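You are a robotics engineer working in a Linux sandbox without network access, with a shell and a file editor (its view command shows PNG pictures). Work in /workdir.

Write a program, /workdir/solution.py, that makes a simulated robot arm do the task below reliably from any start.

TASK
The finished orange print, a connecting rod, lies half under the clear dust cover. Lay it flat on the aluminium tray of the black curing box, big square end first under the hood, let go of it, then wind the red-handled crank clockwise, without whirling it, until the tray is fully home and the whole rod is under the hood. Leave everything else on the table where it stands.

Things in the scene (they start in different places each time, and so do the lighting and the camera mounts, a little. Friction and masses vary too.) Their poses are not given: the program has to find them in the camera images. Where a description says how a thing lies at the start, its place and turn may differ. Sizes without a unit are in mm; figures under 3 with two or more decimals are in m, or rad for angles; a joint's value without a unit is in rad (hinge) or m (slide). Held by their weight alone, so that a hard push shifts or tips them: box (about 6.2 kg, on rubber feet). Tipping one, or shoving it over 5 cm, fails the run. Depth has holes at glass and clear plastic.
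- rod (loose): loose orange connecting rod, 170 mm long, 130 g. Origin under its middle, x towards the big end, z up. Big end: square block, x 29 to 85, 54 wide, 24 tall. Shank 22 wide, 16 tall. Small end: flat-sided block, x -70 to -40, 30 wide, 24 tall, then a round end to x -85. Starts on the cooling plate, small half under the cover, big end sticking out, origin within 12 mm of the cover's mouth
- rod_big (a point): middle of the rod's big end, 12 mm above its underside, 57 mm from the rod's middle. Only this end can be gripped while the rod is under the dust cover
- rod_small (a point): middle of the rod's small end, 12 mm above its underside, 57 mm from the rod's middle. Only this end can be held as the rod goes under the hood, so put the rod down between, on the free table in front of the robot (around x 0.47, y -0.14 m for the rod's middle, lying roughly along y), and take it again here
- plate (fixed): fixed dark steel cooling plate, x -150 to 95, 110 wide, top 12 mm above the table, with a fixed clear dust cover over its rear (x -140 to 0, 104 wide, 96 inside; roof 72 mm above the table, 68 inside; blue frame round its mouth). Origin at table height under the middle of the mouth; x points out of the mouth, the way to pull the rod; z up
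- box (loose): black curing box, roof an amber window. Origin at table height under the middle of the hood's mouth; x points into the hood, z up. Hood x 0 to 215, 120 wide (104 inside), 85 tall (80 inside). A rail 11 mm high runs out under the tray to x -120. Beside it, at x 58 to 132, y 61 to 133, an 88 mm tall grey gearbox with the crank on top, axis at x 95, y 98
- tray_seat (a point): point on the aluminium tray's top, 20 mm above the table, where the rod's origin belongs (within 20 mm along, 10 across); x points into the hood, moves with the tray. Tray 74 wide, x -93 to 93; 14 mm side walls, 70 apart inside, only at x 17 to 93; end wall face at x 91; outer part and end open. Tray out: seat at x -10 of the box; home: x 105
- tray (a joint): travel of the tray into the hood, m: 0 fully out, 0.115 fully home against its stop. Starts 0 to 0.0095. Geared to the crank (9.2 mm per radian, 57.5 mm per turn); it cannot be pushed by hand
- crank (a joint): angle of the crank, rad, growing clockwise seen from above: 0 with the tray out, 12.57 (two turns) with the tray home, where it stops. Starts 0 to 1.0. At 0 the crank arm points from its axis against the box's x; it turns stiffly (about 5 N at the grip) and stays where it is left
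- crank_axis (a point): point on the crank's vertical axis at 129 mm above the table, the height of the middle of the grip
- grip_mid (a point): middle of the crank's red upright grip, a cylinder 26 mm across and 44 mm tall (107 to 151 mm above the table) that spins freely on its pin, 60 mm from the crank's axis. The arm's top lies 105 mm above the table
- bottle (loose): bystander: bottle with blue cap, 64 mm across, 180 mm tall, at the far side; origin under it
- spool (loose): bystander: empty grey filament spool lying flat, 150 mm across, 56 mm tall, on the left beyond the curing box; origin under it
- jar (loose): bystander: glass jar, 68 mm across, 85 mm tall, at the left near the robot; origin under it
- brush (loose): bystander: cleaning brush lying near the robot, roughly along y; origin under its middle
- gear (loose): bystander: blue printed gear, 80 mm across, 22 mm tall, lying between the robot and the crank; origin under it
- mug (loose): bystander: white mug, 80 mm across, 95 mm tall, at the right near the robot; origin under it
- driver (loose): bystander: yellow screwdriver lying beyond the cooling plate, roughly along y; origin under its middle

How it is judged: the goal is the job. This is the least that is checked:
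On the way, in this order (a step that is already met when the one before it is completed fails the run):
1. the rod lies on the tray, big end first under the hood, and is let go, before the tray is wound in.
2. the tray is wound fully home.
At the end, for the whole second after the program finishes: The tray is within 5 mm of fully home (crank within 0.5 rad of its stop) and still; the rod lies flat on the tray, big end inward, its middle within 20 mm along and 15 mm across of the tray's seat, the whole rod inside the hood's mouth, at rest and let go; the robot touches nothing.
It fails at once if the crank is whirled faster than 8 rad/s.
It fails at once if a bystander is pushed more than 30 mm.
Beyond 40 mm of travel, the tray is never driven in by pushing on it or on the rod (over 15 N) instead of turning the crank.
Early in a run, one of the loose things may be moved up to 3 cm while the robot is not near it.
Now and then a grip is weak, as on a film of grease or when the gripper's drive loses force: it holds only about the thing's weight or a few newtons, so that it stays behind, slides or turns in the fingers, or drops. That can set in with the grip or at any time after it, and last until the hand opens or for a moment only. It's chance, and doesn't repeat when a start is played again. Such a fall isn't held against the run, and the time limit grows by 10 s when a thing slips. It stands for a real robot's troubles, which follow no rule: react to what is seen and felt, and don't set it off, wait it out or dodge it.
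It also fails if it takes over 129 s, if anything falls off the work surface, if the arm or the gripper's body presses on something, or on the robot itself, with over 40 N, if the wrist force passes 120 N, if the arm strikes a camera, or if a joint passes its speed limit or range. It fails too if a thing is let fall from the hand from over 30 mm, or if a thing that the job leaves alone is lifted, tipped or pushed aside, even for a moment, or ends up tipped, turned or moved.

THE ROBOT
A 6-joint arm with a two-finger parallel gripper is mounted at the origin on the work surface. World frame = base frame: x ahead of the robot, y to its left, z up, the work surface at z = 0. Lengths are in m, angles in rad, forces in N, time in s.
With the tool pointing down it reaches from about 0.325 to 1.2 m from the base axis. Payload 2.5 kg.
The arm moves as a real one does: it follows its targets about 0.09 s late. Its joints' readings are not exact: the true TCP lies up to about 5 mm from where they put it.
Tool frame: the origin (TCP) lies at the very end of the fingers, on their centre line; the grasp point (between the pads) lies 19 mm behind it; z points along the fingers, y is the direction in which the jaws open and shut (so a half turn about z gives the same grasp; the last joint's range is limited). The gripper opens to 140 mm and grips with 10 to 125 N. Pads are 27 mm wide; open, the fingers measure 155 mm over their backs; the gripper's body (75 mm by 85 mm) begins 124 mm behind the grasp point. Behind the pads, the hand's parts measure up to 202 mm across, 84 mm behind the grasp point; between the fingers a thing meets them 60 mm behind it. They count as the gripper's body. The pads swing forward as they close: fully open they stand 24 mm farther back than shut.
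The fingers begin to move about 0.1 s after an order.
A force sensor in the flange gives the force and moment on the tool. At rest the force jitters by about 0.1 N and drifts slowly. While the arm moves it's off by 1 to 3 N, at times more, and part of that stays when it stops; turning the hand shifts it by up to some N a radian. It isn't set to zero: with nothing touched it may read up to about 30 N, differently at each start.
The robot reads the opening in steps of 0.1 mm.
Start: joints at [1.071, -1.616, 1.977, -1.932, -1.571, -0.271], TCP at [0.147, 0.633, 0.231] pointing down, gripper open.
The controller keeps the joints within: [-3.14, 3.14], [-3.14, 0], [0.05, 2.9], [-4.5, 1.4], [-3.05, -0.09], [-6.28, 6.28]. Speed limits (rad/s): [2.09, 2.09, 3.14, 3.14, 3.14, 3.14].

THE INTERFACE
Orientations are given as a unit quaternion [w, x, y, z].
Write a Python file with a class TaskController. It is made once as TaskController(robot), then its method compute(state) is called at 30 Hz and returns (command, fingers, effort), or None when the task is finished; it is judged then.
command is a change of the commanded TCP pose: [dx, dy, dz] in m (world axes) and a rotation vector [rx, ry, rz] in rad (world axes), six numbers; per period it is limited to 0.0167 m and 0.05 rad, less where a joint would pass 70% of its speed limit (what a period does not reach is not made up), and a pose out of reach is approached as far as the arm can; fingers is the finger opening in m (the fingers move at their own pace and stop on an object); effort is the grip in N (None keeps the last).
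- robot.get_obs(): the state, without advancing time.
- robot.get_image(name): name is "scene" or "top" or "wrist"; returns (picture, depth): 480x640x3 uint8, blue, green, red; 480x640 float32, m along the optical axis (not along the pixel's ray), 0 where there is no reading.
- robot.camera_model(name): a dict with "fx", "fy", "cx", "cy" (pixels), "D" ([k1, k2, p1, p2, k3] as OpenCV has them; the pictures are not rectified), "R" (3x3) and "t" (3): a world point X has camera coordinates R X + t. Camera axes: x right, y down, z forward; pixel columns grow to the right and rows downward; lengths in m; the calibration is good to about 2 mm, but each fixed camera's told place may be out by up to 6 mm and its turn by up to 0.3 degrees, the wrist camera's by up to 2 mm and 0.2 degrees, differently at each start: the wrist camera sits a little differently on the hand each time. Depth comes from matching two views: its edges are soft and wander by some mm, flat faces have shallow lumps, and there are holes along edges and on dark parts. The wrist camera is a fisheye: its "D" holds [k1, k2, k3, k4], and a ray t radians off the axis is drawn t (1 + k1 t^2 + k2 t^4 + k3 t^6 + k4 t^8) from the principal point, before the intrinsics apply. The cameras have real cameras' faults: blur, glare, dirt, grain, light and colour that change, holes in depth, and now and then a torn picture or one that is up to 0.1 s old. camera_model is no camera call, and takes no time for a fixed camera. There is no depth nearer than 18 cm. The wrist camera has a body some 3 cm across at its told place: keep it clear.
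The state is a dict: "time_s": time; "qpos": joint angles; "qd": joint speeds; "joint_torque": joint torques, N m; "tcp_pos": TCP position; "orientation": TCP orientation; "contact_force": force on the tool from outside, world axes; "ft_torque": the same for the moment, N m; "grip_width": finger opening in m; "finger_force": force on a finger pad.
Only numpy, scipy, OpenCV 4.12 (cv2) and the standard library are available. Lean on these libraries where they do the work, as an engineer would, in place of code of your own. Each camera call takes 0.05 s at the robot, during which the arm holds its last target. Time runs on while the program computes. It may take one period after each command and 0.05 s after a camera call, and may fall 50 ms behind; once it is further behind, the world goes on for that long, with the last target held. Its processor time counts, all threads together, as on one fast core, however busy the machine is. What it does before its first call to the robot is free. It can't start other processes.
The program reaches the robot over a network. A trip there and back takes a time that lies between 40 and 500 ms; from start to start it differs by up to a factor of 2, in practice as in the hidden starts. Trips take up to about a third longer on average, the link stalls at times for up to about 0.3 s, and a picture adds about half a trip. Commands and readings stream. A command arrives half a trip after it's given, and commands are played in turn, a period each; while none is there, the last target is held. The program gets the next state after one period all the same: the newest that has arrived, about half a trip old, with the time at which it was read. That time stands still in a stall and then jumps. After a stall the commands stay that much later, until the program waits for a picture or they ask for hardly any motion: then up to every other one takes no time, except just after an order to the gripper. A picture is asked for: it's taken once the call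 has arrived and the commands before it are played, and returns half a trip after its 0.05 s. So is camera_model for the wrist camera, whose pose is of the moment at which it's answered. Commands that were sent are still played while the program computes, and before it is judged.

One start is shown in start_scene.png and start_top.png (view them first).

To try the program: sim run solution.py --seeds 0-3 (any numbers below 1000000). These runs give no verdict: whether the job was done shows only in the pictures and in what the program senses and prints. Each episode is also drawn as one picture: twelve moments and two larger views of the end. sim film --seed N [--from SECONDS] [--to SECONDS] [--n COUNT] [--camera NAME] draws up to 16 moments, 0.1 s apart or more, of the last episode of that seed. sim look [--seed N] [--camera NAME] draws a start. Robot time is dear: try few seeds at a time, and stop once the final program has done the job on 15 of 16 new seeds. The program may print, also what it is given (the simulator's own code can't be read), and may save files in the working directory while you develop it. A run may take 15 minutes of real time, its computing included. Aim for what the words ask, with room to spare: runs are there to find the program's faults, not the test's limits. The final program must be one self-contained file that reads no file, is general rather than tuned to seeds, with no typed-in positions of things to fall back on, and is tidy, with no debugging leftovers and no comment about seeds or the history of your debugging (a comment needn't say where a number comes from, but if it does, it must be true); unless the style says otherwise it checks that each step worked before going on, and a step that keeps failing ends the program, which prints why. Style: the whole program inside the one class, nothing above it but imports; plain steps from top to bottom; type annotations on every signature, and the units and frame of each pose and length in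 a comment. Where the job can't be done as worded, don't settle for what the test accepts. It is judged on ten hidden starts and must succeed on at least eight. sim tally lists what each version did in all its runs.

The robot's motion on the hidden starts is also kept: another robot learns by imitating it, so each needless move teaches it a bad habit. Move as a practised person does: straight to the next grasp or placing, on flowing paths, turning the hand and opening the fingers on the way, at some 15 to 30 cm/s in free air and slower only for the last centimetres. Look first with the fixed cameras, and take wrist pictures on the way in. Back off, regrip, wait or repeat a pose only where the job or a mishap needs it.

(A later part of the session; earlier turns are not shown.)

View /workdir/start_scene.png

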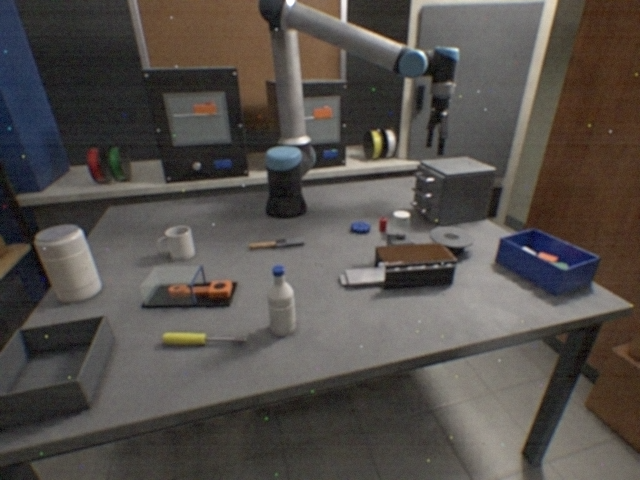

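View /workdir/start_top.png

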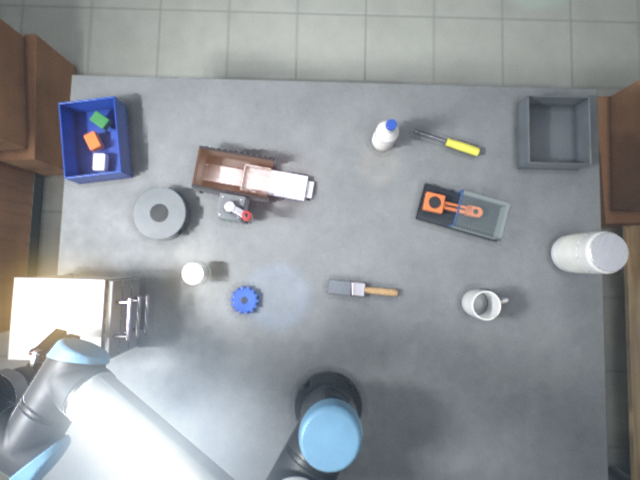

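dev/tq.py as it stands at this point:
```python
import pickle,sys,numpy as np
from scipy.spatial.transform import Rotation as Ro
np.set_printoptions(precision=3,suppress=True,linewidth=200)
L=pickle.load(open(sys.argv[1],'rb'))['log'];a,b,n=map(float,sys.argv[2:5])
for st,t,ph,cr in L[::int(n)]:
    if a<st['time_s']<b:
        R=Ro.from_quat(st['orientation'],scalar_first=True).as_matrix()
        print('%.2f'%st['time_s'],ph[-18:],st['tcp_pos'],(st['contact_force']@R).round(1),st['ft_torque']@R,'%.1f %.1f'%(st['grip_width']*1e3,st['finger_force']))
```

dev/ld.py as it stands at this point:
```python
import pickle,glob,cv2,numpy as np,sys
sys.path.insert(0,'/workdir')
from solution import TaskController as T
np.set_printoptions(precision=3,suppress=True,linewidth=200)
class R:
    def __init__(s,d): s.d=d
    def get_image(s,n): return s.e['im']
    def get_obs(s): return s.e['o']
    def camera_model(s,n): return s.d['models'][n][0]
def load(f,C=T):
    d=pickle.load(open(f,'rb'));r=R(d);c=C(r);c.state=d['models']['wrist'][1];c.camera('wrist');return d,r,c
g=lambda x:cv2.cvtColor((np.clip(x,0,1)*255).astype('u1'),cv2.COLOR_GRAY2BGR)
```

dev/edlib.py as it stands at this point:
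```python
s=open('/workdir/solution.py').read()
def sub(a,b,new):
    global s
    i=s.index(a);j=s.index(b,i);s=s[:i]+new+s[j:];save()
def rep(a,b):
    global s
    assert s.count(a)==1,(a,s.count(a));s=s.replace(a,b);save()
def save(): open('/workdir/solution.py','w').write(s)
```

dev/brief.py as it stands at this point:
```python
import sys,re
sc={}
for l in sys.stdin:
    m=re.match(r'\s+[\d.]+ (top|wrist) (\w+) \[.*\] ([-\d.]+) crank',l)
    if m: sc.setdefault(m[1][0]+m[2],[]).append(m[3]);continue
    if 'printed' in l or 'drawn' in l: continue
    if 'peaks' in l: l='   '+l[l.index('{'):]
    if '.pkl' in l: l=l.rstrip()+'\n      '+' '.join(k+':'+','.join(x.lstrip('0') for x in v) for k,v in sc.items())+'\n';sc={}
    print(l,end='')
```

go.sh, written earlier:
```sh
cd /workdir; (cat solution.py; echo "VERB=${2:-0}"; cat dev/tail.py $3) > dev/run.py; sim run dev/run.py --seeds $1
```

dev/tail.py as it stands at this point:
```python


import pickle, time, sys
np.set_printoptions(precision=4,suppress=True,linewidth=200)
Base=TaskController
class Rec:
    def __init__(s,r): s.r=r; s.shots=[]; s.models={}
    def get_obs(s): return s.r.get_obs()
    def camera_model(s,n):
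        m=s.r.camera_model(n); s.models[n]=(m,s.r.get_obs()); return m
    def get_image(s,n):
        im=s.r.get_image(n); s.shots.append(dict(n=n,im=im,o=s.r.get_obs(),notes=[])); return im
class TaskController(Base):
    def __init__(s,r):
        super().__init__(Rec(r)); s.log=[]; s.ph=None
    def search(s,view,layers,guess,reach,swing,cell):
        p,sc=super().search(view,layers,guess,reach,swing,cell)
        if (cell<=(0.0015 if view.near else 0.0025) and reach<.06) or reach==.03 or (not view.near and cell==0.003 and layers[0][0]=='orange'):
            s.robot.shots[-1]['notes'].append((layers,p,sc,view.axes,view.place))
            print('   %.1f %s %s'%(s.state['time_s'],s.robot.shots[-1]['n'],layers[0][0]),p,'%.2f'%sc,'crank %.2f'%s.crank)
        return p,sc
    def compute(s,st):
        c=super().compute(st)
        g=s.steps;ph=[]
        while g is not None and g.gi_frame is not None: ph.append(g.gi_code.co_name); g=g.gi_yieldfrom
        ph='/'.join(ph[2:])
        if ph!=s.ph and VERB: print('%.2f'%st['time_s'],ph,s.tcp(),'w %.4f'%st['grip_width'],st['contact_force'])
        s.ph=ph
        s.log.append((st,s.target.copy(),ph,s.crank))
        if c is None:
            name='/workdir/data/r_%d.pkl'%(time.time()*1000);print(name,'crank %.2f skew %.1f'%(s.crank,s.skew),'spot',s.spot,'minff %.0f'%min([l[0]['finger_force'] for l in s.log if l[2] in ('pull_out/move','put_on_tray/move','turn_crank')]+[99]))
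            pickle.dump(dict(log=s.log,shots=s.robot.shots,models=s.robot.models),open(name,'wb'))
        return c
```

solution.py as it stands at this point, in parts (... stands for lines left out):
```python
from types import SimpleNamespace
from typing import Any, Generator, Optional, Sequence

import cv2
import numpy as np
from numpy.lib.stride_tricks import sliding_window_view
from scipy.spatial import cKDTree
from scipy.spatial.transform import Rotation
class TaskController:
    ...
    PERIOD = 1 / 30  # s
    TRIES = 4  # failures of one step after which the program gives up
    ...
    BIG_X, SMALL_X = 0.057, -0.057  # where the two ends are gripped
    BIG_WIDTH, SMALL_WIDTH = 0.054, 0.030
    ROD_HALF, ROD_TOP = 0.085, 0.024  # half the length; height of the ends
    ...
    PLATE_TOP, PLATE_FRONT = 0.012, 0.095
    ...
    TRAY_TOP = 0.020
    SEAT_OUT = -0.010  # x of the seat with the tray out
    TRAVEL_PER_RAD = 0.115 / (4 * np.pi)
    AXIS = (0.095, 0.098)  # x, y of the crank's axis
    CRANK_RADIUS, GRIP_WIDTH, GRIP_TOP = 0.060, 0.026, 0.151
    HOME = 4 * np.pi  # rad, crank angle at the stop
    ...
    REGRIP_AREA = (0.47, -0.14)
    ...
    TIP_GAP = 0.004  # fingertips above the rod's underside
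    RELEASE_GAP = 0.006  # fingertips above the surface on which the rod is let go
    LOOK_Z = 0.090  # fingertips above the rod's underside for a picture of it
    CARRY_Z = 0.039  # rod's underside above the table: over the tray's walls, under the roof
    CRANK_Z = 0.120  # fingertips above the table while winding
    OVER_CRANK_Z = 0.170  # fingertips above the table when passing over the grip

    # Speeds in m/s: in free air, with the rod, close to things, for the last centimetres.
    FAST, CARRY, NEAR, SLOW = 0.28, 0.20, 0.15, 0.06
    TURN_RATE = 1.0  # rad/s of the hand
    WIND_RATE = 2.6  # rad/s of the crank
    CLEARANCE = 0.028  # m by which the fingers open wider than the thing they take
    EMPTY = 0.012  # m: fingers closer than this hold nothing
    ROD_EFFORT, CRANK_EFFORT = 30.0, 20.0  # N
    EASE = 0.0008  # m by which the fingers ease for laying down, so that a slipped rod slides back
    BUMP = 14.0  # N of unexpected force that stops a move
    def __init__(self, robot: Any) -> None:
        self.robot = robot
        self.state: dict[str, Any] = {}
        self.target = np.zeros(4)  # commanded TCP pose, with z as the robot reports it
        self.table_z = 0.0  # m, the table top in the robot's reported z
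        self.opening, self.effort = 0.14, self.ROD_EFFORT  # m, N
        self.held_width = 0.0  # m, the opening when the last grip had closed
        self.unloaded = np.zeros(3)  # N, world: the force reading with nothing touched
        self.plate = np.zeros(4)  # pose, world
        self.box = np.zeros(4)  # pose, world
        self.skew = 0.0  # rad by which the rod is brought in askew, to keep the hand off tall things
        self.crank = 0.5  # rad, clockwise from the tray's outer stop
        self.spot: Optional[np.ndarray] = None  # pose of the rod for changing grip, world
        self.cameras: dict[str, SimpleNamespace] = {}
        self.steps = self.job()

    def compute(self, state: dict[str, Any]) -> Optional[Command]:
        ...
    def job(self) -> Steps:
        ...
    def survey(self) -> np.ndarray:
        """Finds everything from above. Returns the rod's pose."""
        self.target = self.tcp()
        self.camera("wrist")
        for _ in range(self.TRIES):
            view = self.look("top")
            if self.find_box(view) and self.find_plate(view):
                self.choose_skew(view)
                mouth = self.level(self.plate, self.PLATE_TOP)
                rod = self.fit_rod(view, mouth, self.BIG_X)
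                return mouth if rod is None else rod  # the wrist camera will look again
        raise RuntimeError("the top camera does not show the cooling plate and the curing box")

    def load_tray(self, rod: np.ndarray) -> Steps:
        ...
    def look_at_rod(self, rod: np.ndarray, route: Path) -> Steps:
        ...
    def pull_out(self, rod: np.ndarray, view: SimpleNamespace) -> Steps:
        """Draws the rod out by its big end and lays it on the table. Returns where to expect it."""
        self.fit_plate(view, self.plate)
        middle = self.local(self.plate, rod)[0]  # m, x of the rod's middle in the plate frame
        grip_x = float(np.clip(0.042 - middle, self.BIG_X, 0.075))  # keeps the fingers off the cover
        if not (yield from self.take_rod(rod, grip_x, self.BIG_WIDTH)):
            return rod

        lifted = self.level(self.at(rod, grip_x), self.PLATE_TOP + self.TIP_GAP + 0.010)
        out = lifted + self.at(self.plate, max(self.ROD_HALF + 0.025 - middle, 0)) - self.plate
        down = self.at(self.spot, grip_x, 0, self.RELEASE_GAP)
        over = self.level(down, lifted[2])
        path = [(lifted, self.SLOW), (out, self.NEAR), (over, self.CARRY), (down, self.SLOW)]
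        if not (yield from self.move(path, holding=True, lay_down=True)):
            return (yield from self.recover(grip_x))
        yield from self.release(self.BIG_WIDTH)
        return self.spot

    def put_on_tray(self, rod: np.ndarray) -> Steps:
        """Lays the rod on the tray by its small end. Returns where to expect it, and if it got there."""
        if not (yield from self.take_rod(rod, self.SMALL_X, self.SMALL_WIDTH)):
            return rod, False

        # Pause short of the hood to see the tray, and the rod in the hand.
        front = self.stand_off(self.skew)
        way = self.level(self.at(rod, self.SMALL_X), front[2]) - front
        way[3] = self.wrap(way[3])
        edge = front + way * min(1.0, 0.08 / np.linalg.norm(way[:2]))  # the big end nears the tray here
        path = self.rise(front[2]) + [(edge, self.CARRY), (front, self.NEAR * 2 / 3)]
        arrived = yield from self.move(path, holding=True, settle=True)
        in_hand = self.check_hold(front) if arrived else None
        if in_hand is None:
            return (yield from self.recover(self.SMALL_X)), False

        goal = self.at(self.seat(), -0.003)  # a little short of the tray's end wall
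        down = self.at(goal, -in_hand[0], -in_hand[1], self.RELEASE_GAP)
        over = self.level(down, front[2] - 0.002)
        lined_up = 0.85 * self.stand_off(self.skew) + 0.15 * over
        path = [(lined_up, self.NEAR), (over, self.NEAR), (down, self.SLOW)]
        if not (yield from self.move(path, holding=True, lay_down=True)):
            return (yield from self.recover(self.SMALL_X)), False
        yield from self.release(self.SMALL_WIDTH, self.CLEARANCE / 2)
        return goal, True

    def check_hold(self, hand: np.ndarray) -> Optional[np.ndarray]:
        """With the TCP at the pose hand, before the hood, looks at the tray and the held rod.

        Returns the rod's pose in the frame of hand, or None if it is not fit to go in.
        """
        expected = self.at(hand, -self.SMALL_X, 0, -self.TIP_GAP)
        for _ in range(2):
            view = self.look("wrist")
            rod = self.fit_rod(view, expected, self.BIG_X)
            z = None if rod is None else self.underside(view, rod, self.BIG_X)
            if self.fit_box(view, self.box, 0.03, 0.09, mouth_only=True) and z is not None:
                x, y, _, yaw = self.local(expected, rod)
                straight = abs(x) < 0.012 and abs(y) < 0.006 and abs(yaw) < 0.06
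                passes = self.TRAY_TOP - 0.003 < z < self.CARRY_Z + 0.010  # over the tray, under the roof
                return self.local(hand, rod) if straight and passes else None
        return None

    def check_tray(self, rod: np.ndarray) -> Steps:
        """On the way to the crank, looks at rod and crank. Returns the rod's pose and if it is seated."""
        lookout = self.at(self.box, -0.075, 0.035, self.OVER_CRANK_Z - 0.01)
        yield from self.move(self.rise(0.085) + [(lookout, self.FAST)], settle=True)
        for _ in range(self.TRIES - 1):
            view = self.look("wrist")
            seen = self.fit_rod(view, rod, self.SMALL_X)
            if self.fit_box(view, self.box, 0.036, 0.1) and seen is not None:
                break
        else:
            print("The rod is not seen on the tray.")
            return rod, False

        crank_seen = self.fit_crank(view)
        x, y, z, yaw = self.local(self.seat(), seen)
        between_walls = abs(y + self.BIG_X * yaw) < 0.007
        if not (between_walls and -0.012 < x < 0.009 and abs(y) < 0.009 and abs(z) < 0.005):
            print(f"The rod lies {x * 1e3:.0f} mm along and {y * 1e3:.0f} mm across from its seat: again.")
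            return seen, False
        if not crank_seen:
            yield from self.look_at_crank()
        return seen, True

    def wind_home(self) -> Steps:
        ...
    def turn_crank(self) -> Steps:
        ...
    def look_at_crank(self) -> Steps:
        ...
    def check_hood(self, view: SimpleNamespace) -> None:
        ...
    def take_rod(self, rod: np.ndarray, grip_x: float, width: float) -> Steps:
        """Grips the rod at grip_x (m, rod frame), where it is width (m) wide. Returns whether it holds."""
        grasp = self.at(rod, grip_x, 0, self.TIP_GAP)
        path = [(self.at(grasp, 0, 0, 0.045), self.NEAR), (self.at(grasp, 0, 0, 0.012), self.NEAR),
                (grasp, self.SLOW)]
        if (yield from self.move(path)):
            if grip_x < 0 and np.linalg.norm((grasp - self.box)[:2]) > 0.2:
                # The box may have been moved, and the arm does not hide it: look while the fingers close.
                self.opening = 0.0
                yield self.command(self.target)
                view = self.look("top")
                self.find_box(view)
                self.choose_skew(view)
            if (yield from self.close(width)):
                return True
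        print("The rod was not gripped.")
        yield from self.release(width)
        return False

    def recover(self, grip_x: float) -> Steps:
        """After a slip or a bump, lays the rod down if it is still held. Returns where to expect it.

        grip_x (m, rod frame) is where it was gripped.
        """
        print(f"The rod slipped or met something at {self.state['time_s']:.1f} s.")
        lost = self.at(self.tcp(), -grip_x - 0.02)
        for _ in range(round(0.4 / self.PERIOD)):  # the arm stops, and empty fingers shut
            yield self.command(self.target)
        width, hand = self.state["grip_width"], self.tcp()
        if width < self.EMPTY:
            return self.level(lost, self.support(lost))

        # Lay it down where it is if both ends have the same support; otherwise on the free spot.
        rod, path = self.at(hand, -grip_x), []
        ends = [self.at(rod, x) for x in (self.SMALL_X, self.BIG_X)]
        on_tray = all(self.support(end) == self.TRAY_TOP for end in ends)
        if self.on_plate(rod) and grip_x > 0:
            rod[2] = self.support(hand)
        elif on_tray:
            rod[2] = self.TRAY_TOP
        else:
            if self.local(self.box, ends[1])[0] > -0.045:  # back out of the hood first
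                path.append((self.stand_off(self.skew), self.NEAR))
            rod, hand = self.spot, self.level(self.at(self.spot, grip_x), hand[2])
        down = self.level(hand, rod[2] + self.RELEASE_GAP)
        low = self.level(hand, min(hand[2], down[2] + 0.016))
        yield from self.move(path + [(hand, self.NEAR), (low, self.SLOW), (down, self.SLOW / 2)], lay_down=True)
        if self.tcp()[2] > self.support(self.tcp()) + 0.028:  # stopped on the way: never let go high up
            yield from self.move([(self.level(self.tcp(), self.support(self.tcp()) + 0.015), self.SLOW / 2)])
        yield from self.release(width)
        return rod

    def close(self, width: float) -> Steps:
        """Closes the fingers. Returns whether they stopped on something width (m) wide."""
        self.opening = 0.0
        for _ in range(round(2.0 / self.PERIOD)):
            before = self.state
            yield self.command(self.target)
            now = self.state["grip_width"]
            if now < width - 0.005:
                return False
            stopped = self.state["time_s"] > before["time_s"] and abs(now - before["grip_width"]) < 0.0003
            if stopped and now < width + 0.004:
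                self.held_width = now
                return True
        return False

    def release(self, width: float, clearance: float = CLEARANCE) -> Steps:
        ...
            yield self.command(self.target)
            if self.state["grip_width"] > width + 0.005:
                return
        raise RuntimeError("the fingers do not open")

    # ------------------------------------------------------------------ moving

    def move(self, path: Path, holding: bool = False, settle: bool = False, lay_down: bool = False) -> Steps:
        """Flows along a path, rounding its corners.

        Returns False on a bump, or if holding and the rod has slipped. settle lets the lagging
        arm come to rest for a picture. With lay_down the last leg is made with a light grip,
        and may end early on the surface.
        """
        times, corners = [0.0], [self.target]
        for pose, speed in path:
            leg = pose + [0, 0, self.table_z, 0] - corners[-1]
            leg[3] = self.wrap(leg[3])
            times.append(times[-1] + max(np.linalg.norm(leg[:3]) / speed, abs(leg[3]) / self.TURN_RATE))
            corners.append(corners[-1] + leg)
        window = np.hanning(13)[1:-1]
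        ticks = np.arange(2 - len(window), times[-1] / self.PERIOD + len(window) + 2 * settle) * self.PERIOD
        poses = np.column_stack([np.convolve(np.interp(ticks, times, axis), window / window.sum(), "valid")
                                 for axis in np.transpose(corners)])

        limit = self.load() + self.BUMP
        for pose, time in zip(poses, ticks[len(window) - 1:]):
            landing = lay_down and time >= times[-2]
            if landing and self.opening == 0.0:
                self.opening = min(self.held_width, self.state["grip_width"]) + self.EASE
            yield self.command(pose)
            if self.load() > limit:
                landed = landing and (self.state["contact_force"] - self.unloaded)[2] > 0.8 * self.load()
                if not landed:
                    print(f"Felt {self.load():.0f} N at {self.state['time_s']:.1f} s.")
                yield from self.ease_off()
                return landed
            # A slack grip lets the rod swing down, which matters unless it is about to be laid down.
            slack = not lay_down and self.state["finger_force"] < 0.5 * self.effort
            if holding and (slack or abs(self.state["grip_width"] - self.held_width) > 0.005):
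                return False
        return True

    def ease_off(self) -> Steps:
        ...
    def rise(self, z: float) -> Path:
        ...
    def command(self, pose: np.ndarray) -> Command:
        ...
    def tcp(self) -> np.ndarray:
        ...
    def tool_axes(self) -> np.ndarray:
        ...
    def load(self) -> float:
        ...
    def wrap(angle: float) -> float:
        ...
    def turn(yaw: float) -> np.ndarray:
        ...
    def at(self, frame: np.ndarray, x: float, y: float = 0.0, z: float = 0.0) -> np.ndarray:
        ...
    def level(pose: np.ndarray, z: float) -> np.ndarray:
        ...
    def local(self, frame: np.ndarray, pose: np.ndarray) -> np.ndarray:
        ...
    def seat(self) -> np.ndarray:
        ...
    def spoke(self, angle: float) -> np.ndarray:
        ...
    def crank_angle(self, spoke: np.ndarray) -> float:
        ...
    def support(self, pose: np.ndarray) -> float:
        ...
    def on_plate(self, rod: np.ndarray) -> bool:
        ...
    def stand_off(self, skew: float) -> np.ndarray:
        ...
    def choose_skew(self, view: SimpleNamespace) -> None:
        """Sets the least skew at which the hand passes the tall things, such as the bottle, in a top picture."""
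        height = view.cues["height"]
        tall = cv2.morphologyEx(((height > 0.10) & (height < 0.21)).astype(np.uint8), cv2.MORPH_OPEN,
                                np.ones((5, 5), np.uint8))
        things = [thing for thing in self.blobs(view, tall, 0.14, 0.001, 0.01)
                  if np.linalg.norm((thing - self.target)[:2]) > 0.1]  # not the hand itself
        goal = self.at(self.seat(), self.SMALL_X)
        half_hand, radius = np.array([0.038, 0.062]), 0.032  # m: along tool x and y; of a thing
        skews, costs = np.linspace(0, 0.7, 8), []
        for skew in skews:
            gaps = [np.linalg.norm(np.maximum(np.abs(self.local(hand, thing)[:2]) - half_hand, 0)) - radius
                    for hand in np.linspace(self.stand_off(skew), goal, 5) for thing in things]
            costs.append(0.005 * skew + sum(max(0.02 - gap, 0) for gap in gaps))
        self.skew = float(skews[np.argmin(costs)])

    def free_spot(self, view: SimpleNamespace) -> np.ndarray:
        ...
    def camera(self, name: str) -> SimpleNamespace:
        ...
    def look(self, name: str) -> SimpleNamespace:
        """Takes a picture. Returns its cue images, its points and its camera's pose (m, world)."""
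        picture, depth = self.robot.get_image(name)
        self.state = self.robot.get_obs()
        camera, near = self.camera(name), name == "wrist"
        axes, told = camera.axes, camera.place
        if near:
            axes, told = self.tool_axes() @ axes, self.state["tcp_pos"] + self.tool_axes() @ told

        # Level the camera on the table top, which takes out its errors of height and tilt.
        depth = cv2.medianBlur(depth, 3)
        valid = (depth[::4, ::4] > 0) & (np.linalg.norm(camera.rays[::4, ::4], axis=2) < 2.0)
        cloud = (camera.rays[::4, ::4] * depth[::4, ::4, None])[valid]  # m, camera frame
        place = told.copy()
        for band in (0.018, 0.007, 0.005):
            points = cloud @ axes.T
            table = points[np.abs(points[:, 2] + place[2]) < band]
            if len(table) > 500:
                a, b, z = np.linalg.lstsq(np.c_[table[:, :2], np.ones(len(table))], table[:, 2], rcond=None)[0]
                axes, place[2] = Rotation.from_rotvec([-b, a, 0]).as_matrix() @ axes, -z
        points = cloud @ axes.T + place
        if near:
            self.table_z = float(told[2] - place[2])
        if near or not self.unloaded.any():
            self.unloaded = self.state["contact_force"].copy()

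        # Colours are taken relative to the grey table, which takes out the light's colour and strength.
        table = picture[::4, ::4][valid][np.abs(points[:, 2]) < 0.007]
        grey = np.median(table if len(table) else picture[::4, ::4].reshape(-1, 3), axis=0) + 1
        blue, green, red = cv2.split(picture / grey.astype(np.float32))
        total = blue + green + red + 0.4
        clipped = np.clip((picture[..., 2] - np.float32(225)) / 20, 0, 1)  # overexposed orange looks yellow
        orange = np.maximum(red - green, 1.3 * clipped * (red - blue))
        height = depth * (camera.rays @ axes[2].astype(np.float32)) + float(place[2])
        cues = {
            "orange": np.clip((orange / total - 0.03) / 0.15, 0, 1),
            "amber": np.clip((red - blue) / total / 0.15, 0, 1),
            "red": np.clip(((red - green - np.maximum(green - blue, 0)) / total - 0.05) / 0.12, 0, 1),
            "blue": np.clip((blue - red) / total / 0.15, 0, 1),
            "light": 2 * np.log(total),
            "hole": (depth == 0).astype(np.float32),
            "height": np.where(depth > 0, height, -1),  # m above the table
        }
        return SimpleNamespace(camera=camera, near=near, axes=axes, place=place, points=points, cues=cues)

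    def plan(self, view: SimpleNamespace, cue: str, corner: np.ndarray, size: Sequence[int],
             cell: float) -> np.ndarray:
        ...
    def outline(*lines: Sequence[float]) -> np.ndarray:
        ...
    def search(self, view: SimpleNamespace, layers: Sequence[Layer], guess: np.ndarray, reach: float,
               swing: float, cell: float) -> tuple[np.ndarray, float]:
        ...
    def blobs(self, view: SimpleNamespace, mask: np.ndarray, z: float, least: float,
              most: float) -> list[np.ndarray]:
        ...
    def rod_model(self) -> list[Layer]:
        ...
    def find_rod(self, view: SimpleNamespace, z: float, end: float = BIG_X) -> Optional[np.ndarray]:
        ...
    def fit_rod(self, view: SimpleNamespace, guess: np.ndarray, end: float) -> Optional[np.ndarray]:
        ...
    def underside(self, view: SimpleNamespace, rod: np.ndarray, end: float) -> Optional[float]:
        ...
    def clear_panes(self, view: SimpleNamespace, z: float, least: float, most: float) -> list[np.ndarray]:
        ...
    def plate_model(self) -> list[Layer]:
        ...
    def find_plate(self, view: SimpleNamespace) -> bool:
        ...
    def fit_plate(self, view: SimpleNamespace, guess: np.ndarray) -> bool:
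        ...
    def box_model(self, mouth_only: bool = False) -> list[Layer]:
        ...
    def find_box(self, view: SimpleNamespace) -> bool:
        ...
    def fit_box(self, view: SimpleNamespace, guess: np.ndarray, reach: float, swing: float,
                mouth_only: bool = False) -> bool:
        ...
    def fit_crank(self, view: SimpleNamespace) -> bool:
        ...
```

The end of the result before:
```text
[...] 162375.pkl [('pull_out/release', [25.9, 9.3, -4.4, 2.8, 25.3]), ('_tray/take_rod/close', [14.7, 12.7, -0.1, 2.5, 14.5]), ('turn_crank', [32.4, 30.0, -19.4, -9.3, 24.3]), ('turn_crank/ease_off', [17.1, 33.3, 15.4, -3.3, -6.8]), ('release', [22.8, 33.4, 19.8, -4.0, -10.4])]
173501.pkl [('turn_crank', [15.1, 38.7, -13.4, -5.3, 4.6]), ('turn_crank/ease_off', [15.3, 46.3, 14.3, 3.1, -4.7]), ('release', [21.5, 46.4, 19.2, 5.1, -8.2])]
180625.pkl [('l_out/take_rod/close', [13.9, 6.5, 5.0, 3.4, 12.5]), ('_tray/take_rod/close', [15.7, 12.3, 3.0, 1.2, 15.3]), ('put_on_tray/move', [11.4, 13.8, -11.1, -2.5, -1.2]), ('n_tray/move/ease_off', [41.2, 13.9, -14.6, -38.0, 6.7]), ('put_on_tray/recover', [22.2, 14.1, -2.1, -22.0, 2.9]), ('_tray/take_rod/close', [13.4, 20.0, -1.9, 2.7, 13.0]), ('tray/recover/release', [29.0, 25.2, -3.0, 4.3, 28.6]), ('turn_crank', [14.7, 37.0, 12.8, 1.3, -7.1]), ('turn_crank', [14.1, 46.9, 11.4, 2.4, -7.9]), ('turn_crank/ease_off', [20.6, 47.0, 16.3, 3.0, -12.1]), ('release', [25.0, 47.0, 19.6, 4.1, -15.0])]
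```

```bash
cd /workdir; python3 dev/tq.py data/r_1799221180625.pkl 12.2 14.4 2; grep -v red dev/out_54.txt | head -24; sim film --seed 54 --from 12.6 --to 14.4 --n 9 --camera wrist
```

```text
12.30 ray/take_rod/close [ 0.463 -0.197  0.002] [ -5.1   2.5 -17.4] [-0.19   0.375 -0.14 ] 28.7 28.9
12.37 put_on_tray/move [ 0.463 -0.197  0.002] [-7.   0.6 -4.2] [-0.204 -0.347 -0.009] 28.7 30.5
12.44 put_on_tray/move [ 0.463 -0.197  0.002] [-7.   0.6 -4.5] [-0.227 -0.349 -0.004] 28.7 30.5
12.51 put_on_tray/move [ 0.463 -0.197  0.002] [-6.8  0.6 -4.3] [-0.211 -0.35  -0.025] 28.7 30.5
12.57 put_on_tray/move [ 0.463 -0.197  0.002] [-6.7  0.6 -4.4] [-0.213 -0.344  0.003] 28.7 30.5
12.64 put_on_tray/move [ 0.463 -0.197  0.002] [-7.1  0.7 -3.1] [-0.245 -0.385  0.011] 28.7 30.4
12.70 put_on_tray/move [ 0.463 -0.197  0.002] [-6.7  0.2 -0.5] [-0.069 -0.314 -0.014] 28.7 30.3
12.78 put_on_tray/move [ 0.463 -0.197  0.004] [-7.1 -0.   0.8] [-0.005 -0.406 -0.03 ] 28.7 30.2
12.84 put_on_tray/move [ 0.463 -0.197  0.008] [-6.4  0.   1.2] [ 0.016 -0.374 -0.029] 28.7 30.2
12.91 put_on_tray/move [ 0.463 -0.197  0.015] [-6.2 -0.5  0. ] [ 0.01  -0.414 -0.029] 28.7 30.2
12.97 put_on_tray/move [ 0.463 -0.196  0.023] [-6.6 -1.1  0. ] [ 0.079 -0.467 -0.012] 28.7 30.2
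13.03 put_on_tray/move [ 0.465 -0.194  0.031] [-7.4 -1.3 -1. ] [ 0.107 -0.587 -0.019] 28.7 30.2
13.11 put_on_tray/move [ 0.469 -0.189  0.037] [-8.1 -1.3 -1.1] [ 0.132 -0.618 -0.027] 28.7 30.2
13.17 put_on_tray/move [ 0.473 -0.181  0.04 ] [-7.6 -0.2 -0.8] [ 0.064 -0.541 -0.013] 28.7 30.2
13.23 put_on_tray/move [ 0.48  -0.171  0.041] [-7.2 -0.  -0.2] [ 0.034 -0.446 -0.005] 28.7 30.2
13.31 put_on_tray/move [ 0.487 -0.159  0.041] [-6.6 -0.8 -0.7] [ 0.025 -0.403  0.01 ] 28.7 30.2
13.38 put_on_tray/move [ 0.495 -0.147  0.041] [-6.1 -0.4 -1.3] [-0.004 -0.39  -0.029] 28.7 30.2
13.43 put_on_tray/move [ 0.501 -0.137  0.041] [-6.5  1.  -1.7] [-0.255 -0.2    0.026] 28.7 30.2
13.51 put_on_tray/move [ 0.509 -0.125  0.041] [-7.6 -0.9  2.2] [ 0.017 -0.973 -0.024] 28.5 30.0
13.57 put_on_tray/move [ 0.516 -0.113  0.041] [-6.9 -0.9 -0.2] [-0.018 -0.52  -0.007] 28.5 30.2
13.64 put_on_tray/move [ 0.523 -0.102  0.041] [-6.7 -0.8 -0.4] [ 0.001 -0.408 -0.01 ] 28.5 30.2
13.69 put_on_tray/move [ 0.528 -0.094  0.041] [-6.5 -0.4 -1. ] [ 0.014 -0.396 -0.018] 28.5 30.2
13.78 put_on_tray/move [ 0.537 -0.08   0.041] [-5.8 -0.2 -0.1] [-0.026 -0.329 -0.009] 28.5 30.2
13.83 put_on_tray/move [ 0.542 -0.071  0.04 ] [ -9.2 -11.9  -0.8] [ 4.446 -1.522 -1.436] 28.5 33.7
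13.90 tray/move/ease_off [ 0.548 -0.064  0.041] [-32.4 -10.9  -6.4] [ 4.139 -9.361 -1.112] 28.5 37.1
13.97 tray/move/ease_off [ 0.554 -0.055  0.041] [-28.1  -5.6  -4.2] [ 1.95  -8.105 -0.378] 28.5 32.1
14.03 tray/move/ease_off [ 0.558 -0.05   0.041] [-31.1  -5.3  -3.7] [ 1.895 -9.061 -0.312] 28.5 31.6
14.11 tray/move/ease_off [ 0.562 -0.044  0.041] [-33.1  -5.4  -5.1] [ 1.937 -9.816 -0.327] 28.5 31.3
14.17 ut_on_tray/recover [ 0.564 -0.04   0.041] [-15.7   0.4  -2.1] [ 0.184 -4.411 -0.026] 28.5 30.6
14.24 ut_on_tray/recover [ 0.561 -0.043  0.041] [-5.6 -0.   0.6] [-0.027 -0.174 -0.01 ] 28.5 30.4
14.30 ut_on_tray/recover [ 0.557 -0.048  0.04 ] [-6.4  0.3  0.2] [-0.005 -0.315 -0.008] 28.5 30.4
14.37 ut_on_tray/recover [ 0.552 -0.056  0.04 ] [-6.3 -0.   0.2] [-0.012 -0.341 -0.044] 28.5 30.4
seed 54: ran (50.22 s, 0.06 s of it while the program computed)
  peaks (forces smoothed over 0.04 s; joint_speed as a share of its limit): {'wrist_N': 28.26, 'joint_speed': 0.41}
  printed:
       0.5 top amber [0.5664 0.1608 0.     1.6146] 0.31 crank 0.50
       0.5 top blue [ 0.4724 -0.3783  0.      1.3068] 0.45 crank 0.14
       0.5 top orange [ 0.466  -0.3721  0.012   1.3285] 0.36 crank 0.14
       5.0 wrist orange [ 0.4631 -0.3788  0.0122  1.3298] 0.32 crank 0.14
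       5.0 wrist blue [ 0.4699 -0.3861  0.      1.3042] 0.47 crank 0.14
       10.8 wrist orange [ 0.4689 -0.1402 -0.      1.4686] 0.46 crank 0.14
       12.3 top amber [0.5868 0.1771 0.     1.6049] 0.32 crank 0.14
    Felt 42 N at 13.9 s.
    The rod slipped or met something at 14.1 s.
       18.5 wrist orange [ 0.4693 -0.1395  0.      1.4646] 0.45 crank 0.15
       19.9 top amber [0.6006 0.2058 0.     1.706 ] 0.31 crank 0.15
    INJECT 21.2 put_on_tray/move 0.0302
    The rod slipped or met something at 21.7 s.
       26.6 wrist orange [ 0.4704 -0.1403  0.0001  1.4659] 0.45 crank 0.22
       28.0 top amber [0.6007 0.2055 0.     1.7058] 0.30 crank 0.22
       31.0 wrist orange [0.6146 0.094  0.0391 1.7001] 0.51 crank 0.21
       31.0 wrist amber [0.6    0.2032 0.     1.6956] 0.39 crank 0.21
       31.0 wrist amber [0.6004 0.2021 0.     1.6949] 0.39 crank 0.21
       34.1 wrist orange [0.6023 0.1906 0.0206 1.6827] 0.35 crank 0.21
       34.1 wrist amber [0.6001 0.2022 0.     1.6918] 0.42 crank 0.21
    INJECT 36.6 turn_crank 0.0261
picture: /workdir/pics/part_1_54.png
```

```bash
cd /workdir/dev; cat > res.py <<'E'
from ld import *
from scipy.spatial.transform import Rotation as Ro
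X=[];Y=[];segs=[]
for f in sorted(glob.glob('../data/r_*'))[2:]:
    L=pickle.load(open(f,'rb'))['log'];i=0
    while i<len(L):
        if L[i][2]=='put_on_tray/move' and L[i-1][2].endswith('close'):
            j=i
            while L[j][2]=='put_on_tray/move' and (j==i or L[j][0]['time_s']-L[j-1][0]['time_s']<.2 or L[j+1][1][:2].tolist()!=L[j][1][:2].tolist() and np.linalg.norm(L[j][1]-L[j-1][1])>5e-4): j+=1
            k=i-1
            while not L[k][2].endswith('take_rod/move'):k-=1
            S=[l[0] for l in L[i:j]];S=[s for n,s in enumerate(S) if n==0 or s['time_s']>S[n-1]['time_s']]
            M0=np.mean([l[0]['ft_torque']@Ro.from_quat(l[0]['orientation'],scalar_first=True).as_matrix() for l in L[k-14:k-8]],0)
            t=np.array([s['time_s'] for s in S]);p=np.array([s['tcp_pos'] for s in S]);Rm=Ro.from_quat([s['orientation'] for s in S],scalar_first=True).as_matrix()
            if len(t)>8:
                M=np.einsum('ni,nij->nj',[s['ft_torque'] for s in S],Rm)
                w=np.array([s['grip_width'] for s in S])*1e3;up=p[:,2]-p[0,2]>.004
                if up.sum()>3:
                    M=M[up]-np.median(M[up],0)
                    print(f[-10:],len(t),'dw %.1f %.1f'%((w-w[0]).min(),(w-w[0]).max()),'dM',M.min(0).round(2),M.max(0).round(2),L[j][2][-12:],'ff %.0f'%min(s['finger_force'] for s in S))
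            i=j
        i+=1
E
python3 res.py
```

```text
379996.pkl 59 dw 0.0 0.0 dM [-0.14 -0.11 -0.01] [0.16 0.12 0.02] on_tray/move ff 30
381497.pkl 49 dw 0.0 0.0 dM [-0.09 -0.16 -0.02] [0.12 0.16 0.02] on_tray/move ff 30
382640.pkl 69 dw 0.0 0.0 dM [-0.19 -0.09 -0.02] [0.2  0.08 0.02] on_tray/move ff 30
417770.pkl 61 dw 0.0 0.0 dM [-0.05 -0.19 -0.03] [0.05 0.15 0.02] on_tray/move ff 30
417770.pkl 43 dw 0.0 0.0 dM [-0.02 -0.2  -0.02] [0.02 0.19 0.02] on_tray/move ff 31
417770.pkl 42 dw 0.0 0.0 dM [-0.02 -0.17 -0.01] [0.02 0.18 0.02] on_tray/move ff 32
417770.pkl 42 dw 0.0 0.0 dM [-0.01 -0.21 -0.01] [0.02 0.21 0.02] on_tray/move ff 32
417770.pkl 42 dw 0.0 0.0 dM [-0.02 -0.19 -0.01] [0.02 0.2  0.01] on_tray/move ff 32
417770.pkl 42 dw 0.0 0.0 dM [-0.01 -0.19 -0.01] [0.02 0.19 0.02] on_tray/move ff 32
417770.pkl 42 dw 0.0 0.0 dM [-0.03 -0.22 -0.01] [0.01 0.22 0.02] on_tray/move ff 32
481257.pkl 60 dw 0.0 0.0 dM [-0.06 -0.17 -0.03] [0.06 0.15 0.03] on_tray/move ff 30
481456.pkl 55 dw 0.0 0.0 dM [-0.08 -0.15 -0.02] [0.14 0.11 0.02] on_tray/move ff 30
481699.pkl 62 dw 0.0 0.0 dM [-0.02 -0.1  -0.02] [0.17 0.02 0.02] on_tray/move ff 30
482056.pkl 61 dw 0.0 0.0 dM [-0.05 -0.2  -0.02] [0.06 0.16 0.02] on_tray/move ff 30
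504676.pkl 50 dw 0.0 0.0 dM [-0.02 -0.11 -0.02] [0.17 0.02 0.02] on_tray/move ff 30
505540.pkl 61 dw 0.0 0.0 dM [-0.03 -0.1  -0.03] [0.17 0.03 0.04] on_tray/move ff 30
506020.pkl 69 dw 0.0 0.0 dM [-0.11 -0.17 -0.02] [0.1  0.05 0.02] on_tray/move ff 30
816359.pkl 50 dw 0.0 0.0 dM [-0.14 -0.08 -0.02] [0.14 0.07 0.02] on_tray/move ff 30
816391.pkl 53 dw 0.0 0.0 dM [-0.04 -0.2  -0.02] [0.11 0.1  0.02] on_tray/move ff 30
816976.pkl 56 dw 0.0 0.0 dM [-0.05 -0.16 -0.03] [0.08 0.06 0.03] on_tray/move ff 30
817849.pkl 46 dw 0.0 0.0 dM [-0.11 -0.05 -0.01] [0.19 0.04 0.01] on_tray/move ff 30
841908.pkl 61 dw 0.0 0.0 dM [-0.09 -0.2  -0.02] [0.07 0.27 0.02] on_tray/move ff 30
842030.pkl 95 dw 0.0 0.0 dM [-0.13 -0.18 -0.02] [0.14 0.23 0.02] tray/release ff 30
842274.pkl 51 dw 0.0 0.0 dM [-0.09 -0.12 -0.02] [0.13 0.08 0.02] on_tray/move ff 30
843571.pkl 59 dw 0.0 0.0 dM [-0.12 -0.19 -0.02] [0.09 0.09 0.03] on_tray/move ff 30
911630.pkl 43 dw 0.0 2.3 dM [-0.04 -0.12 -0.02] [0.15 0.13 0.02] tray/recover ff 0
911630.pkl 35 dw 0.0 0.0 dM [-0.21 -0.06 -0.01] [0.17 0.12 0.02] on_tray/move ff 30
914191.pkl 51 dw 0.0 5.9 dM [-0.03 -0.17 -0.04] [0.08 0.14 0.02] tray/recover ff 0
914191.pkl 38 dw -3.5 0.0 dM [-0.12 -0.14 -0.03] [0.08 0.22 0.04] on_tray/move ff 19
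991756.pkl 61 dw 0.0 1.4 dM [-0.06 -5.18 -0.17] [1.22 0.14 0.03] tray/recover ff 0
991756.pkl 41 dw -0.3 0.8 dM [-0.05 -0.17 -0.02] [0.04 0.19 0.01] on_tray/move ff 15
994760.pkl 51 dw -0.2 1.4 dM [-0.2  -0.45 -0.04] [0.16 0.08 0.04] ove/ease_off ff 1
994760.pkl 77 dw 0.0 0.0 dM [-0.19 -0.34 -0.04] [0.17 0.38 0.04] on_tray/move ff 30
999252.pkl 40 dw 0.0 1.6 dM [-0.07 -1.24 -0.86] [3.83 0.21 0.02] ove/ease_off ff 0
999252.pkl 57 dw 0.0 0.0 dM [-0.16 -0.09 -0.02] [0.19 0.07 0.02] on_tray/move ff 30
027536.pkl 21 dw 0.0 1.0 dM [-0.04 -0.03 -0.01] [0.15 0.01 0.02] tray/recover ff 3
027536.pkl 63 dw 0.0 0.0 dM [-0.1  -0.11 -0.02] [0.15 0.06 0.03] tray/recover ff 30
027536.pkl 24 dw 0.0 0.0 dM [-0.03 -0.01 -0.02] [0.05 0.01 0.02] on_tray/move ff 30
027536.pkl 65 dw 0.0 0.0 dM [-0.05 -0.12 -0.02] [0.14 0.03 0.01] tray/recover ff 30
027536.pkl 64 dw 0.0 0.0 dM [-0.11 -0.11 -0.02] [0.18 0.07 0.02] tray/recover ff 30
027536.pkl 61 dw -0.3 0.0 dM [-0.02 -1.43 -1.75] [5.37 0.22 0.03] ove/ease_off ff 30
027536.pkl 64 dw 0.0 0.0 dM [-0.04 -0.1  -0.03] [0.14 0.04 0.03] tray/recover ff 30
162375.pkl 63 dw -0.1 0.0 dM [-0.05 -0.26 -0.02] [0.07 0.13 0.02] on_tray/move ff 30
165524.pkl 34 dw 0.0 0.0 dM [-0.16 -0.1  -0.01] [0.23 0.11 0.02] tray/recover ff 30
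165524.pkl 56 dw 0.0 0.0 dM [-0.13 -0.14 -0.03] [0.26 0.07 0.02] on_tray/move ff 30
173501.pkl 65 dw 0.0 0.0 dM [-0.12 -0.15 -0.03] [0.21 0.07 0.02] tray/recover ff 30
173501.pkl 23 dw 0.0 0.0 dM [-0.02 -0.04 -0.01] [0.03 0.04 0.01] tray/recover ff 32
173501.pkl 65 dw 0.0 0.0 dM [-0.12 -0.15 -0.03] [0.22 0.07 0.03] on_tray/move ff 30
180625.pkl 46 dw -0.1 0.0 dM [-0.27 -1.1  -1.42] [4.43 0.22 0.04] ove/ease_off ff 29
180625.pkl 49 dw 0.0 0.0 dM [-0.39 -0.34 -0.02] [0.26 0.61 0.04] tray/recover ff 30
180625.pkl 76 dw 0.0 0.0 dM [-0.08 -0.21 -0.05] [0.13 0.1  0.04] on_tray/move ff 30
```

```bash
cd /workdir/dev; python3 - <<'E'
from edlib import *
rep("from typing import Any, Generator","from typing import Any, Callable, Generator")
sub("        # Pause short of the hood","        goal = self.at(self.seat()",'''        in_hand = yield from self.carry_to_hood()
        if in_hand is None:
            return (yield from self.recover(self.SMALL_X)), False

''')
sub("    def check_hold(","    def check_tray",'''    def carry_to_hood(self) -> Steps:
        """Carries the rod to just short of the hood, and there looks at the tray and the rod.

        Returns the rod's pose in the hand's frame, or None if it is not fit to go in.
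        """
        front = self.stand_off(self.skew)
        for _ in range(self.TRIES - 1):
            way = self.level(self.target, front[2]) - front
            way[3] = self.wrap(way[3])
            edge = front + way * 0.11 / max(np.linalg.norm(way[:2]), 0.11)  # the big end nears the tray
            path = self.rise(front[2] - 0.001) + [(edge, self.CARRY), (front, self.OVER_TRAY)]
            if (yield from self.move(path, stop_if=self.rod_stirred, settle=True)):
                break
            # A rod that has swung down would ram the tray: go on only if it is seen to be level.
            yield from self.hold(0.15)
            if self.rod_lost() or self.rod_in_hand(self.look("wrist"), 0.005) is None:
                return None
            self.held_width = self.state["grip_width"]
        else:
            return None

        for _ in range(2):
            view = self.look("wrist")
            in_hand = self.rod_in_hand(view, self.CARRY_Z - self.TRAY_TOP + 0.003)
            if self.fit_box(view, self.box, 0.03, 0.09, mouth_only=True) and in_hand is not None:
                return in_hand
        return None

    def rod_in_hand(self, view: SimpleNamespace, sag: float) -> Optional[np.ndarray]:
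        """The pose, in the hand's frame, of the rod held by its small end.

        None if it is not seen, is askew or tilted up, or its big end hangs more than sag (m).
        """
        hand = self.tcp()
        expected = self.at(hand, -self.SMALL_X, 0, -self.TIP_GAP)
        rod = self.fit_rod(view, expected, self.BIG_X)
        if rod is None or self.underside(view, rod, self.BIG_X) is None:
            return None
        x, y, z, yaw = self.local(expected, rod)
        straight = abs(x) < 0.012 and abs(y) < 0.006 and abs(yaw) < 0.06
        return self.local(hand, rod) if straight and -sag < z < 0.010 else None

''')
s0=open('../solution.py').read()
import edlib
edlib.s=s0.replace("holding=True, lay_down","stop_if=self.rod_lost, lay_down");edlib.save()
rep('''holding: bool = False, settle: bool = False, lay_down''','''stop_if: Optional[Callable[[], bool]] = None, settle: bool = False,
             lay_down''')
rep("or if holding and the rod has slipped.","or as soon as stop_if holds.")
sub("            # A slack grip lets","        return True\n\n    def ease_off",'''            if stop_if is not None and stop_if():
                return False
''')
rep('''        for _ in range(round(0.4 / self.PERIOD)):  # the arm stops, and empty fingers shut
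            yield self.command(self.target)
''','''        yield from self.hold(0.4)  # the arm stops, and empty fingers shut
''')
rep('''    def rise(''','''    def hold(self, seconds: float) -> Steps:
        for _ in range(round(seconds / self.PERIOD)):
            yield self.command(self.target)

    def rise(''')
rep('''    def close(''','''    def rod_lost(self) -> bool:
        """Whether the end that was gripped has left the fingers."""
        return abs(self.state["grip_width"] - self.held_width) > 0.005

    def rod_stirred(self) -> bool:
        """Whether the rod may have moved in the fingers: they have given, gone slack, or felt a jolt."""
        jolt = np.linalg.norm(self.state["ft_torque"] @ self.tool_axes() - self.unloaded_moment)  # N m
        return (abs(self.state["grip_width"] - self.held_width) > 0.00005
                or self.state["finger_force"] < 0.5 * self.effort or jolt > 0.65)

    def close(''')
rep('''        self.plate = np.zeros(4)''','''        self.unloaded_moment = np.zeros(3)  # N m, tool frame: likewise
        self.plate = np.zeros(4)''')
rep('''        if near or not self.unloaded.any():
            self.unloaded = self.state["contact_force"].copy()
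''','''            self.tare()
''')
rep('''        self.camera("wrist")
''','''        self.tare()
        self.camera("wrist")
''')
rep('''    def load(''','''    def tare(self) -> None:
        """Takes the present force and moment readings as those with nothing touched."""
        self.unloaded = self.state["contact_force"].copy()
        self.unloaded_moment = self.state["ft_torque"] @ self.tool_axes()

    def load(''')
rep('''close to things, for the last centimetres.
    FAST, CARRY, NEAR, SLOW = 0.28, 0.20, 0.15, 0.06''','''close to things, onto the tray, for the last centimetres.
    FAST, CARRY, NEAR, OVER_TRAY, SLOW = 0.28, 0.20, 0.15, 0.11, 0.06''')
rep('''            stopped = self.state["time_s"] > before["time_s"] and abs(now - before["grip_width"]) < 0.0003
''','''            stopped = self.state["time_s"] > before["time_s"] and abs(now - before["grip_width"]) < 0.00005
''')
E
cd ..; sed -i "s/'put_on_tray\/move','turn/'put_on_tray\/move','put_on_tray\/carry_to_hood\/move','turn/" dev/tail.py; sh dev/go.sh 60-71 | tee dev/last.txt | python3 dev/brief.py
```

```text
seed 60: stopped at 14.72 s: the program stopped with an error, or used up its computing time (14.72 s, 0.05 s of it while the program computed)
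   {'wrist_N': 5.78, 'joint_speed': 0.37}
    Traceback (most recent call last):
      File "/workdir/dev/run.py", line 853, in compute
        c=super().compute(st)
      File "/workdir/dev/run.py", line 82, in compute
        return next(self.steps, None)
      File "/workdir/dev/run.py", line 91, in job
        yield from self.load_tray(rod)
      File "/workdir/dev/run.py", line 124, in load_tray
        rod, placed = yield from self.put_on_tray(rod)
                      ^^^^^^^^^^^^^^^^^^^^^^^^^^^^^^^^
      File "/workdir/dev/run.py", line 186, in put_on_tray
        over = self.level(down, front[2] - 0.002)
                                ^^^^^
    NameError: name 'front' is not defined. Did you mean: 'print'?
seed 61: stopped at 15.34 s: the program stopped with an error, or used up its computing time (15.34 s)
   {'wrist_N': 6.07, 'joint_speed': 0.36}
    Traceback (most recent call last):
      File "/workdir/dev/run.py", line 853, in compute
        c=super().compute(st)
      File "/workdir/dev/run.py", line 82, in compute
        return next(self.steps, None)
      File "/workdir/dev/run.py", line 91, in job
        yield from self.load_tray(rod)
      File "/workdir/dev/run.py", line 124, in load_tray
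        rod, placed = yield from self.put_on_tray(rod)
                      ^^^^^^^^^^^^^^^^^^^^^^^^^^^^^^^^
      File "/workdir/dev/run.py", line 186, in put_on_tray
        over = self.level(down, front[2] - 0.002)
                                ^^^^^
    NameError: name 'front' is not defined. Did you mean: 'print'?
seed 62: stopped at 16.05 s: the program stopped with an error, or used up its computing time (16.05 s)
   {'wrist_N': 5.35, 'joint_speed': 0.36}
    Traceback (most recent call last):
      File "/workdir/dev/run.py", line 853, in compute
        c=super().compute(st)
      File "/workdir/dev/run.py", line 82, in compute
        return next(self.steps, None)
      File "/workdir/dev/run.py", line 91, in job
        yield from self.load_tray(rod)
      File "/workdir/dev/run.py", line 124, in load_tray
        rod, placed = yield from self.put_on_tray(rod)
                      ^^^^^^^^^^^^^^^^^^^^^^^^^^^^^^^^
      File "/workdir/dev/run.py", line 186, in put_on_tray
        over = self.level(down, front[2] - 0.002)
                                ^^^^^
    NameError: name 'front' is not defined. Did you mean: 'print'?
seed 63: stopped at 16.41 s: the program stopped with an error, or used up its computing time (16.41 s)
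   {'wrist_N': 5.85, 'joint_speed': 0.41}
    Traceback (most recent call last):
      File "/workdir/dev/run.py", line 853, in compute
        c=super().compute(st)
      File "/workdir/dev/run.py", line 82, in compute
        return next(self.steps, None)
      File "/workdir/dev/run.py", line 91, in job
        yield from self.load_tray(rod)
      File "/workdir/dev/run.py", line 124, in load_tray
        rod, placed = yield from self.put_on_tray(rod)
                      ^^^^^^^^^^^^^^^^^^^^^^^^^^^^^^^^
      File "/workdir/dev/run.py", line 186, in put_on_tray
        over = self.level(down, front[2] - 0.002)
                                ^^^^^
    NameError: name 'front' is not defined. Did you mean: 'print'?
seed 64: stopped at 16.86 s: the program stopped with an error, or used up its computing time (16.86 s)
   {'wrist_N': 4.88, 'joint_speed': 0.37}
    Traceback (most recent call last):
      File "/workdir/dev/run.py", line 853, in compute
        c=super().compute(st)
      File "/workdir/dev/run.py", line 82, in compute
        return next(self.steps, None)
      File "/workdir/dev/run.py", line 91, in job
        yield from self.load_tray(rod)
      File "/workdir/dev/run.py", line 124, in load_tray
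        rod, placed = yield from self.put_on_tray(rod)
                      ^^^^^^^^^^^^^^^^^^^^^^^^^^^^^^^^
      File "/workdir/dev/run.py", line 186, in put_on_tray
        over = self.level(down, front[2] - 0.002)
                                ^^^^^
    NameError: name 'front' is not defined. Did you mean: 'print'?
seed 65: stopped at 25.91 s: the program stopped with an error, or used up its computing time (25.91 s, 0.05 s of it while the program computed)
   {'wrist_N': 6.34, 'joint_speed': 0.33}
    Traceback (most recent call last):
      File "/workdir/dev/run.py", line 853, in compute
        c=super().compute(st)
      File "/workdir/dev/run.py", line 82, in compute
        return next(self.steps, None)
      File "/workdir/dev/run.py", line 91, in job
        yield from self.load_tray(rod)
      File "/workdir/dev/run.py", line 124, in load_tray
        rod, placed = yield from self.put_on_tray(rod)
                      ^^^^^^^^^^^^^^^^^^^^^^^^^^^^^^^^
      File "/workdir/dev/run.py", line 186, in put_on_tray
        over = self.level(down, front[2] - 0.002)
                                ^^^^^
    NameError: name 'front' is not defined. Did you mean: 'print'?
    The rod slipped or met something at 16.3 s.
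seed 66: stopped at 23.12 s: the program stopped with an error, or used up its computing time (23.12 s, 0.05 s of it while the program computed)
   {'wrist_N': 6.75, 'joint_speed': 0.39}
    Traceback (most recent call last):
      File "/workdir/dev/run.py", line 853, in compute
        c=super().compute(st)
      File "/workdir/dev/run.py", line 82, in compute
        return next(self.steps, None)
      File "/workdir/dev/run.py", line 91, in job
        yield from self.load_tray(rod)
      File "/workdir/dev/run.py", line 124, in load_tray
        rod, placed = yield from self.put_on_tray(rod)
                      ^^^^^^^^^^^^^^^^^^^^^^^^^^^^^^^^
      File "/workdir/dev/run.py", line 186, in put_on_tray
        over = self.level(down, front[2] - 0.002)
                                ^^^^^
    NameError: name 'front' is not defined. Did you mean: 'print'?
    The rod slipped or met something at 14.8 s.
seed 67: stopped at 15.99 s: the program stopped with an error, or used up its computing time (15.99 s)
   {'wrist_N': 5.55, 'joint_speed': 0.4}
    Traceback (most recent call last):
      File "/workdir/dev/run.py", line 853, in compute
        c=super().compute(st)
      File "/workdir/dev/run.py", line 82, in compute
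        return next(self.steps, None)
      File "/workdir/dev/run.py", line 91, in job
        yield from self.load_tray(rod)
      File "/workdir/dev/run.py", line 124, in load_tray
        rod, placed = yield from self.put_on_tray(rod)
                      ^^^^^^^^^^^^^^^^^^^^^^^^^^^^^^^^
      File "/workdir/dev/run.py", line 186, in put_on_tray
        over = self.level(down, front[2] - 0.002)
                                ^^^^^
    NameError: name 'front' is not defined. Did you mean: 'print'?
seed 68: stopped at 16.58 s: the program stopped with an error, or used up its computing time (16.58 s)
   {'wrist_N': 5.27, 'joint_speed': 0.36}
    Traceback (most recent call last):
      File "/workdir/dev/run.py", line 853, in compute
        c=super().compute(st)
      File "/workdir/dev/run.py", line 82, in compute
        return next(self.steps, None)
      File "/workdir/dev/run.py", line 91, in job
        yield from self.load_tray(rod)
      File "/workdir/dev/run.py", line 124, in load_tray
        rod, placed = yield from self.put_on_tray(rod)
                      ^^^^^^^^^^^^^^^^^^^^^^^^^^^^^^^^
      File "/workdir/dev/run.py", line 186, in put_on_tray
        over = self.level(down, front[2] - 0.002)
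                                ^^^^^
    NameError: name 'front' is not defined. Did you mean: 'print'?
seed 69: stopped at 15.37 s: the program stopped with an error, or used up its computing time (15.37 s)
   {'wrist_N': 5.25, 'joint_speed': 0.36}
    Traceback (most recent call last):
      File "/workdir/dev/run.py", line 853, in compute
        c=super().compute(st)
      File "/workdir/dev/run.py", line 82, in compute
        return next(self.steps, None)
      File "/workdir/dev/run.py", line 91, in job
        yield from self.load_tray(rod)
      File "/workdir/dev/run.py", line 124, in load_tray
        rod, placed = yield from self.put_on_tray(rod)
                      ^^^^^^^^^^^^^^^^^^^^^^^^^^^^^^^^
      File "/workdir/dev/run.py", line 186, in put_on_tray
        over = self.level(down, front[2] - 0.002)
                                ^^^^^
    NameError: name 'front' is not defined. Did you mean: 'print'?
seed 70: stopped at 16.89 s: the program stopped with an error, or used up its computing time (16.89 s)
   {'wrist_N': 6.67, 'joint_speed': 0.38}
    Traceback (most recent call last):
      File "/workdir/dev/run.py", line 853, in compute
        c=super().compute(st)
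      File "/workdir/dev/run.py", line 82, in compute
        return next(self.steps, None)
      File "/workdir/dev/run.py", line 91, in job
        yield from self.load_tray(rod)
      File "/workdir/dev/run.py", line 124, in load_tray
        rod, placed = yield from self.put_on_tray(rod)
                      ^^^^^^^^^^^^^^^^^^^^^^^^^^^^^^^^
      File "/workdir/dev/run.py", line 186, in put_on_tray
        over = self.level(down, front[2] - 0.002)
                                ^^^^^
    NameError: name 'front' is not defined. Did you mean: 'print'?
seed 71: stopped at 14.87 s: the program stopped with an error, or used up its computing time (14.87 s)
   {'wrist_N': 5.62, 'joint_speed': 0.39}
    Traceback (most recent call last):
      File "/workdir/dev/run.py", line 853, in compute
        c=super().compute(st)
      File "/workdir/dev/run.py", line 82, in compute
        return next(self.steps, None)
      File "/workdir/dev/run.py", line 91, in job
        yield from self.load_tray(rod)
      File "/workdir/dev/run.py", line 124, in load_tray
        rod, placed = yield from self.put_on_tray(rod)
                      ^^^^^^^^^^^^^^^^^^^^^^^^^^^^^^^^
      File "/workdir/dev/run.py", line 186, in put_on_tray
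        over = self.level(down, front[2] - 0.002)
                                ^^^^^
    NameError: name 'front' is not defined. Did you mean: 'print'?
12 run
```

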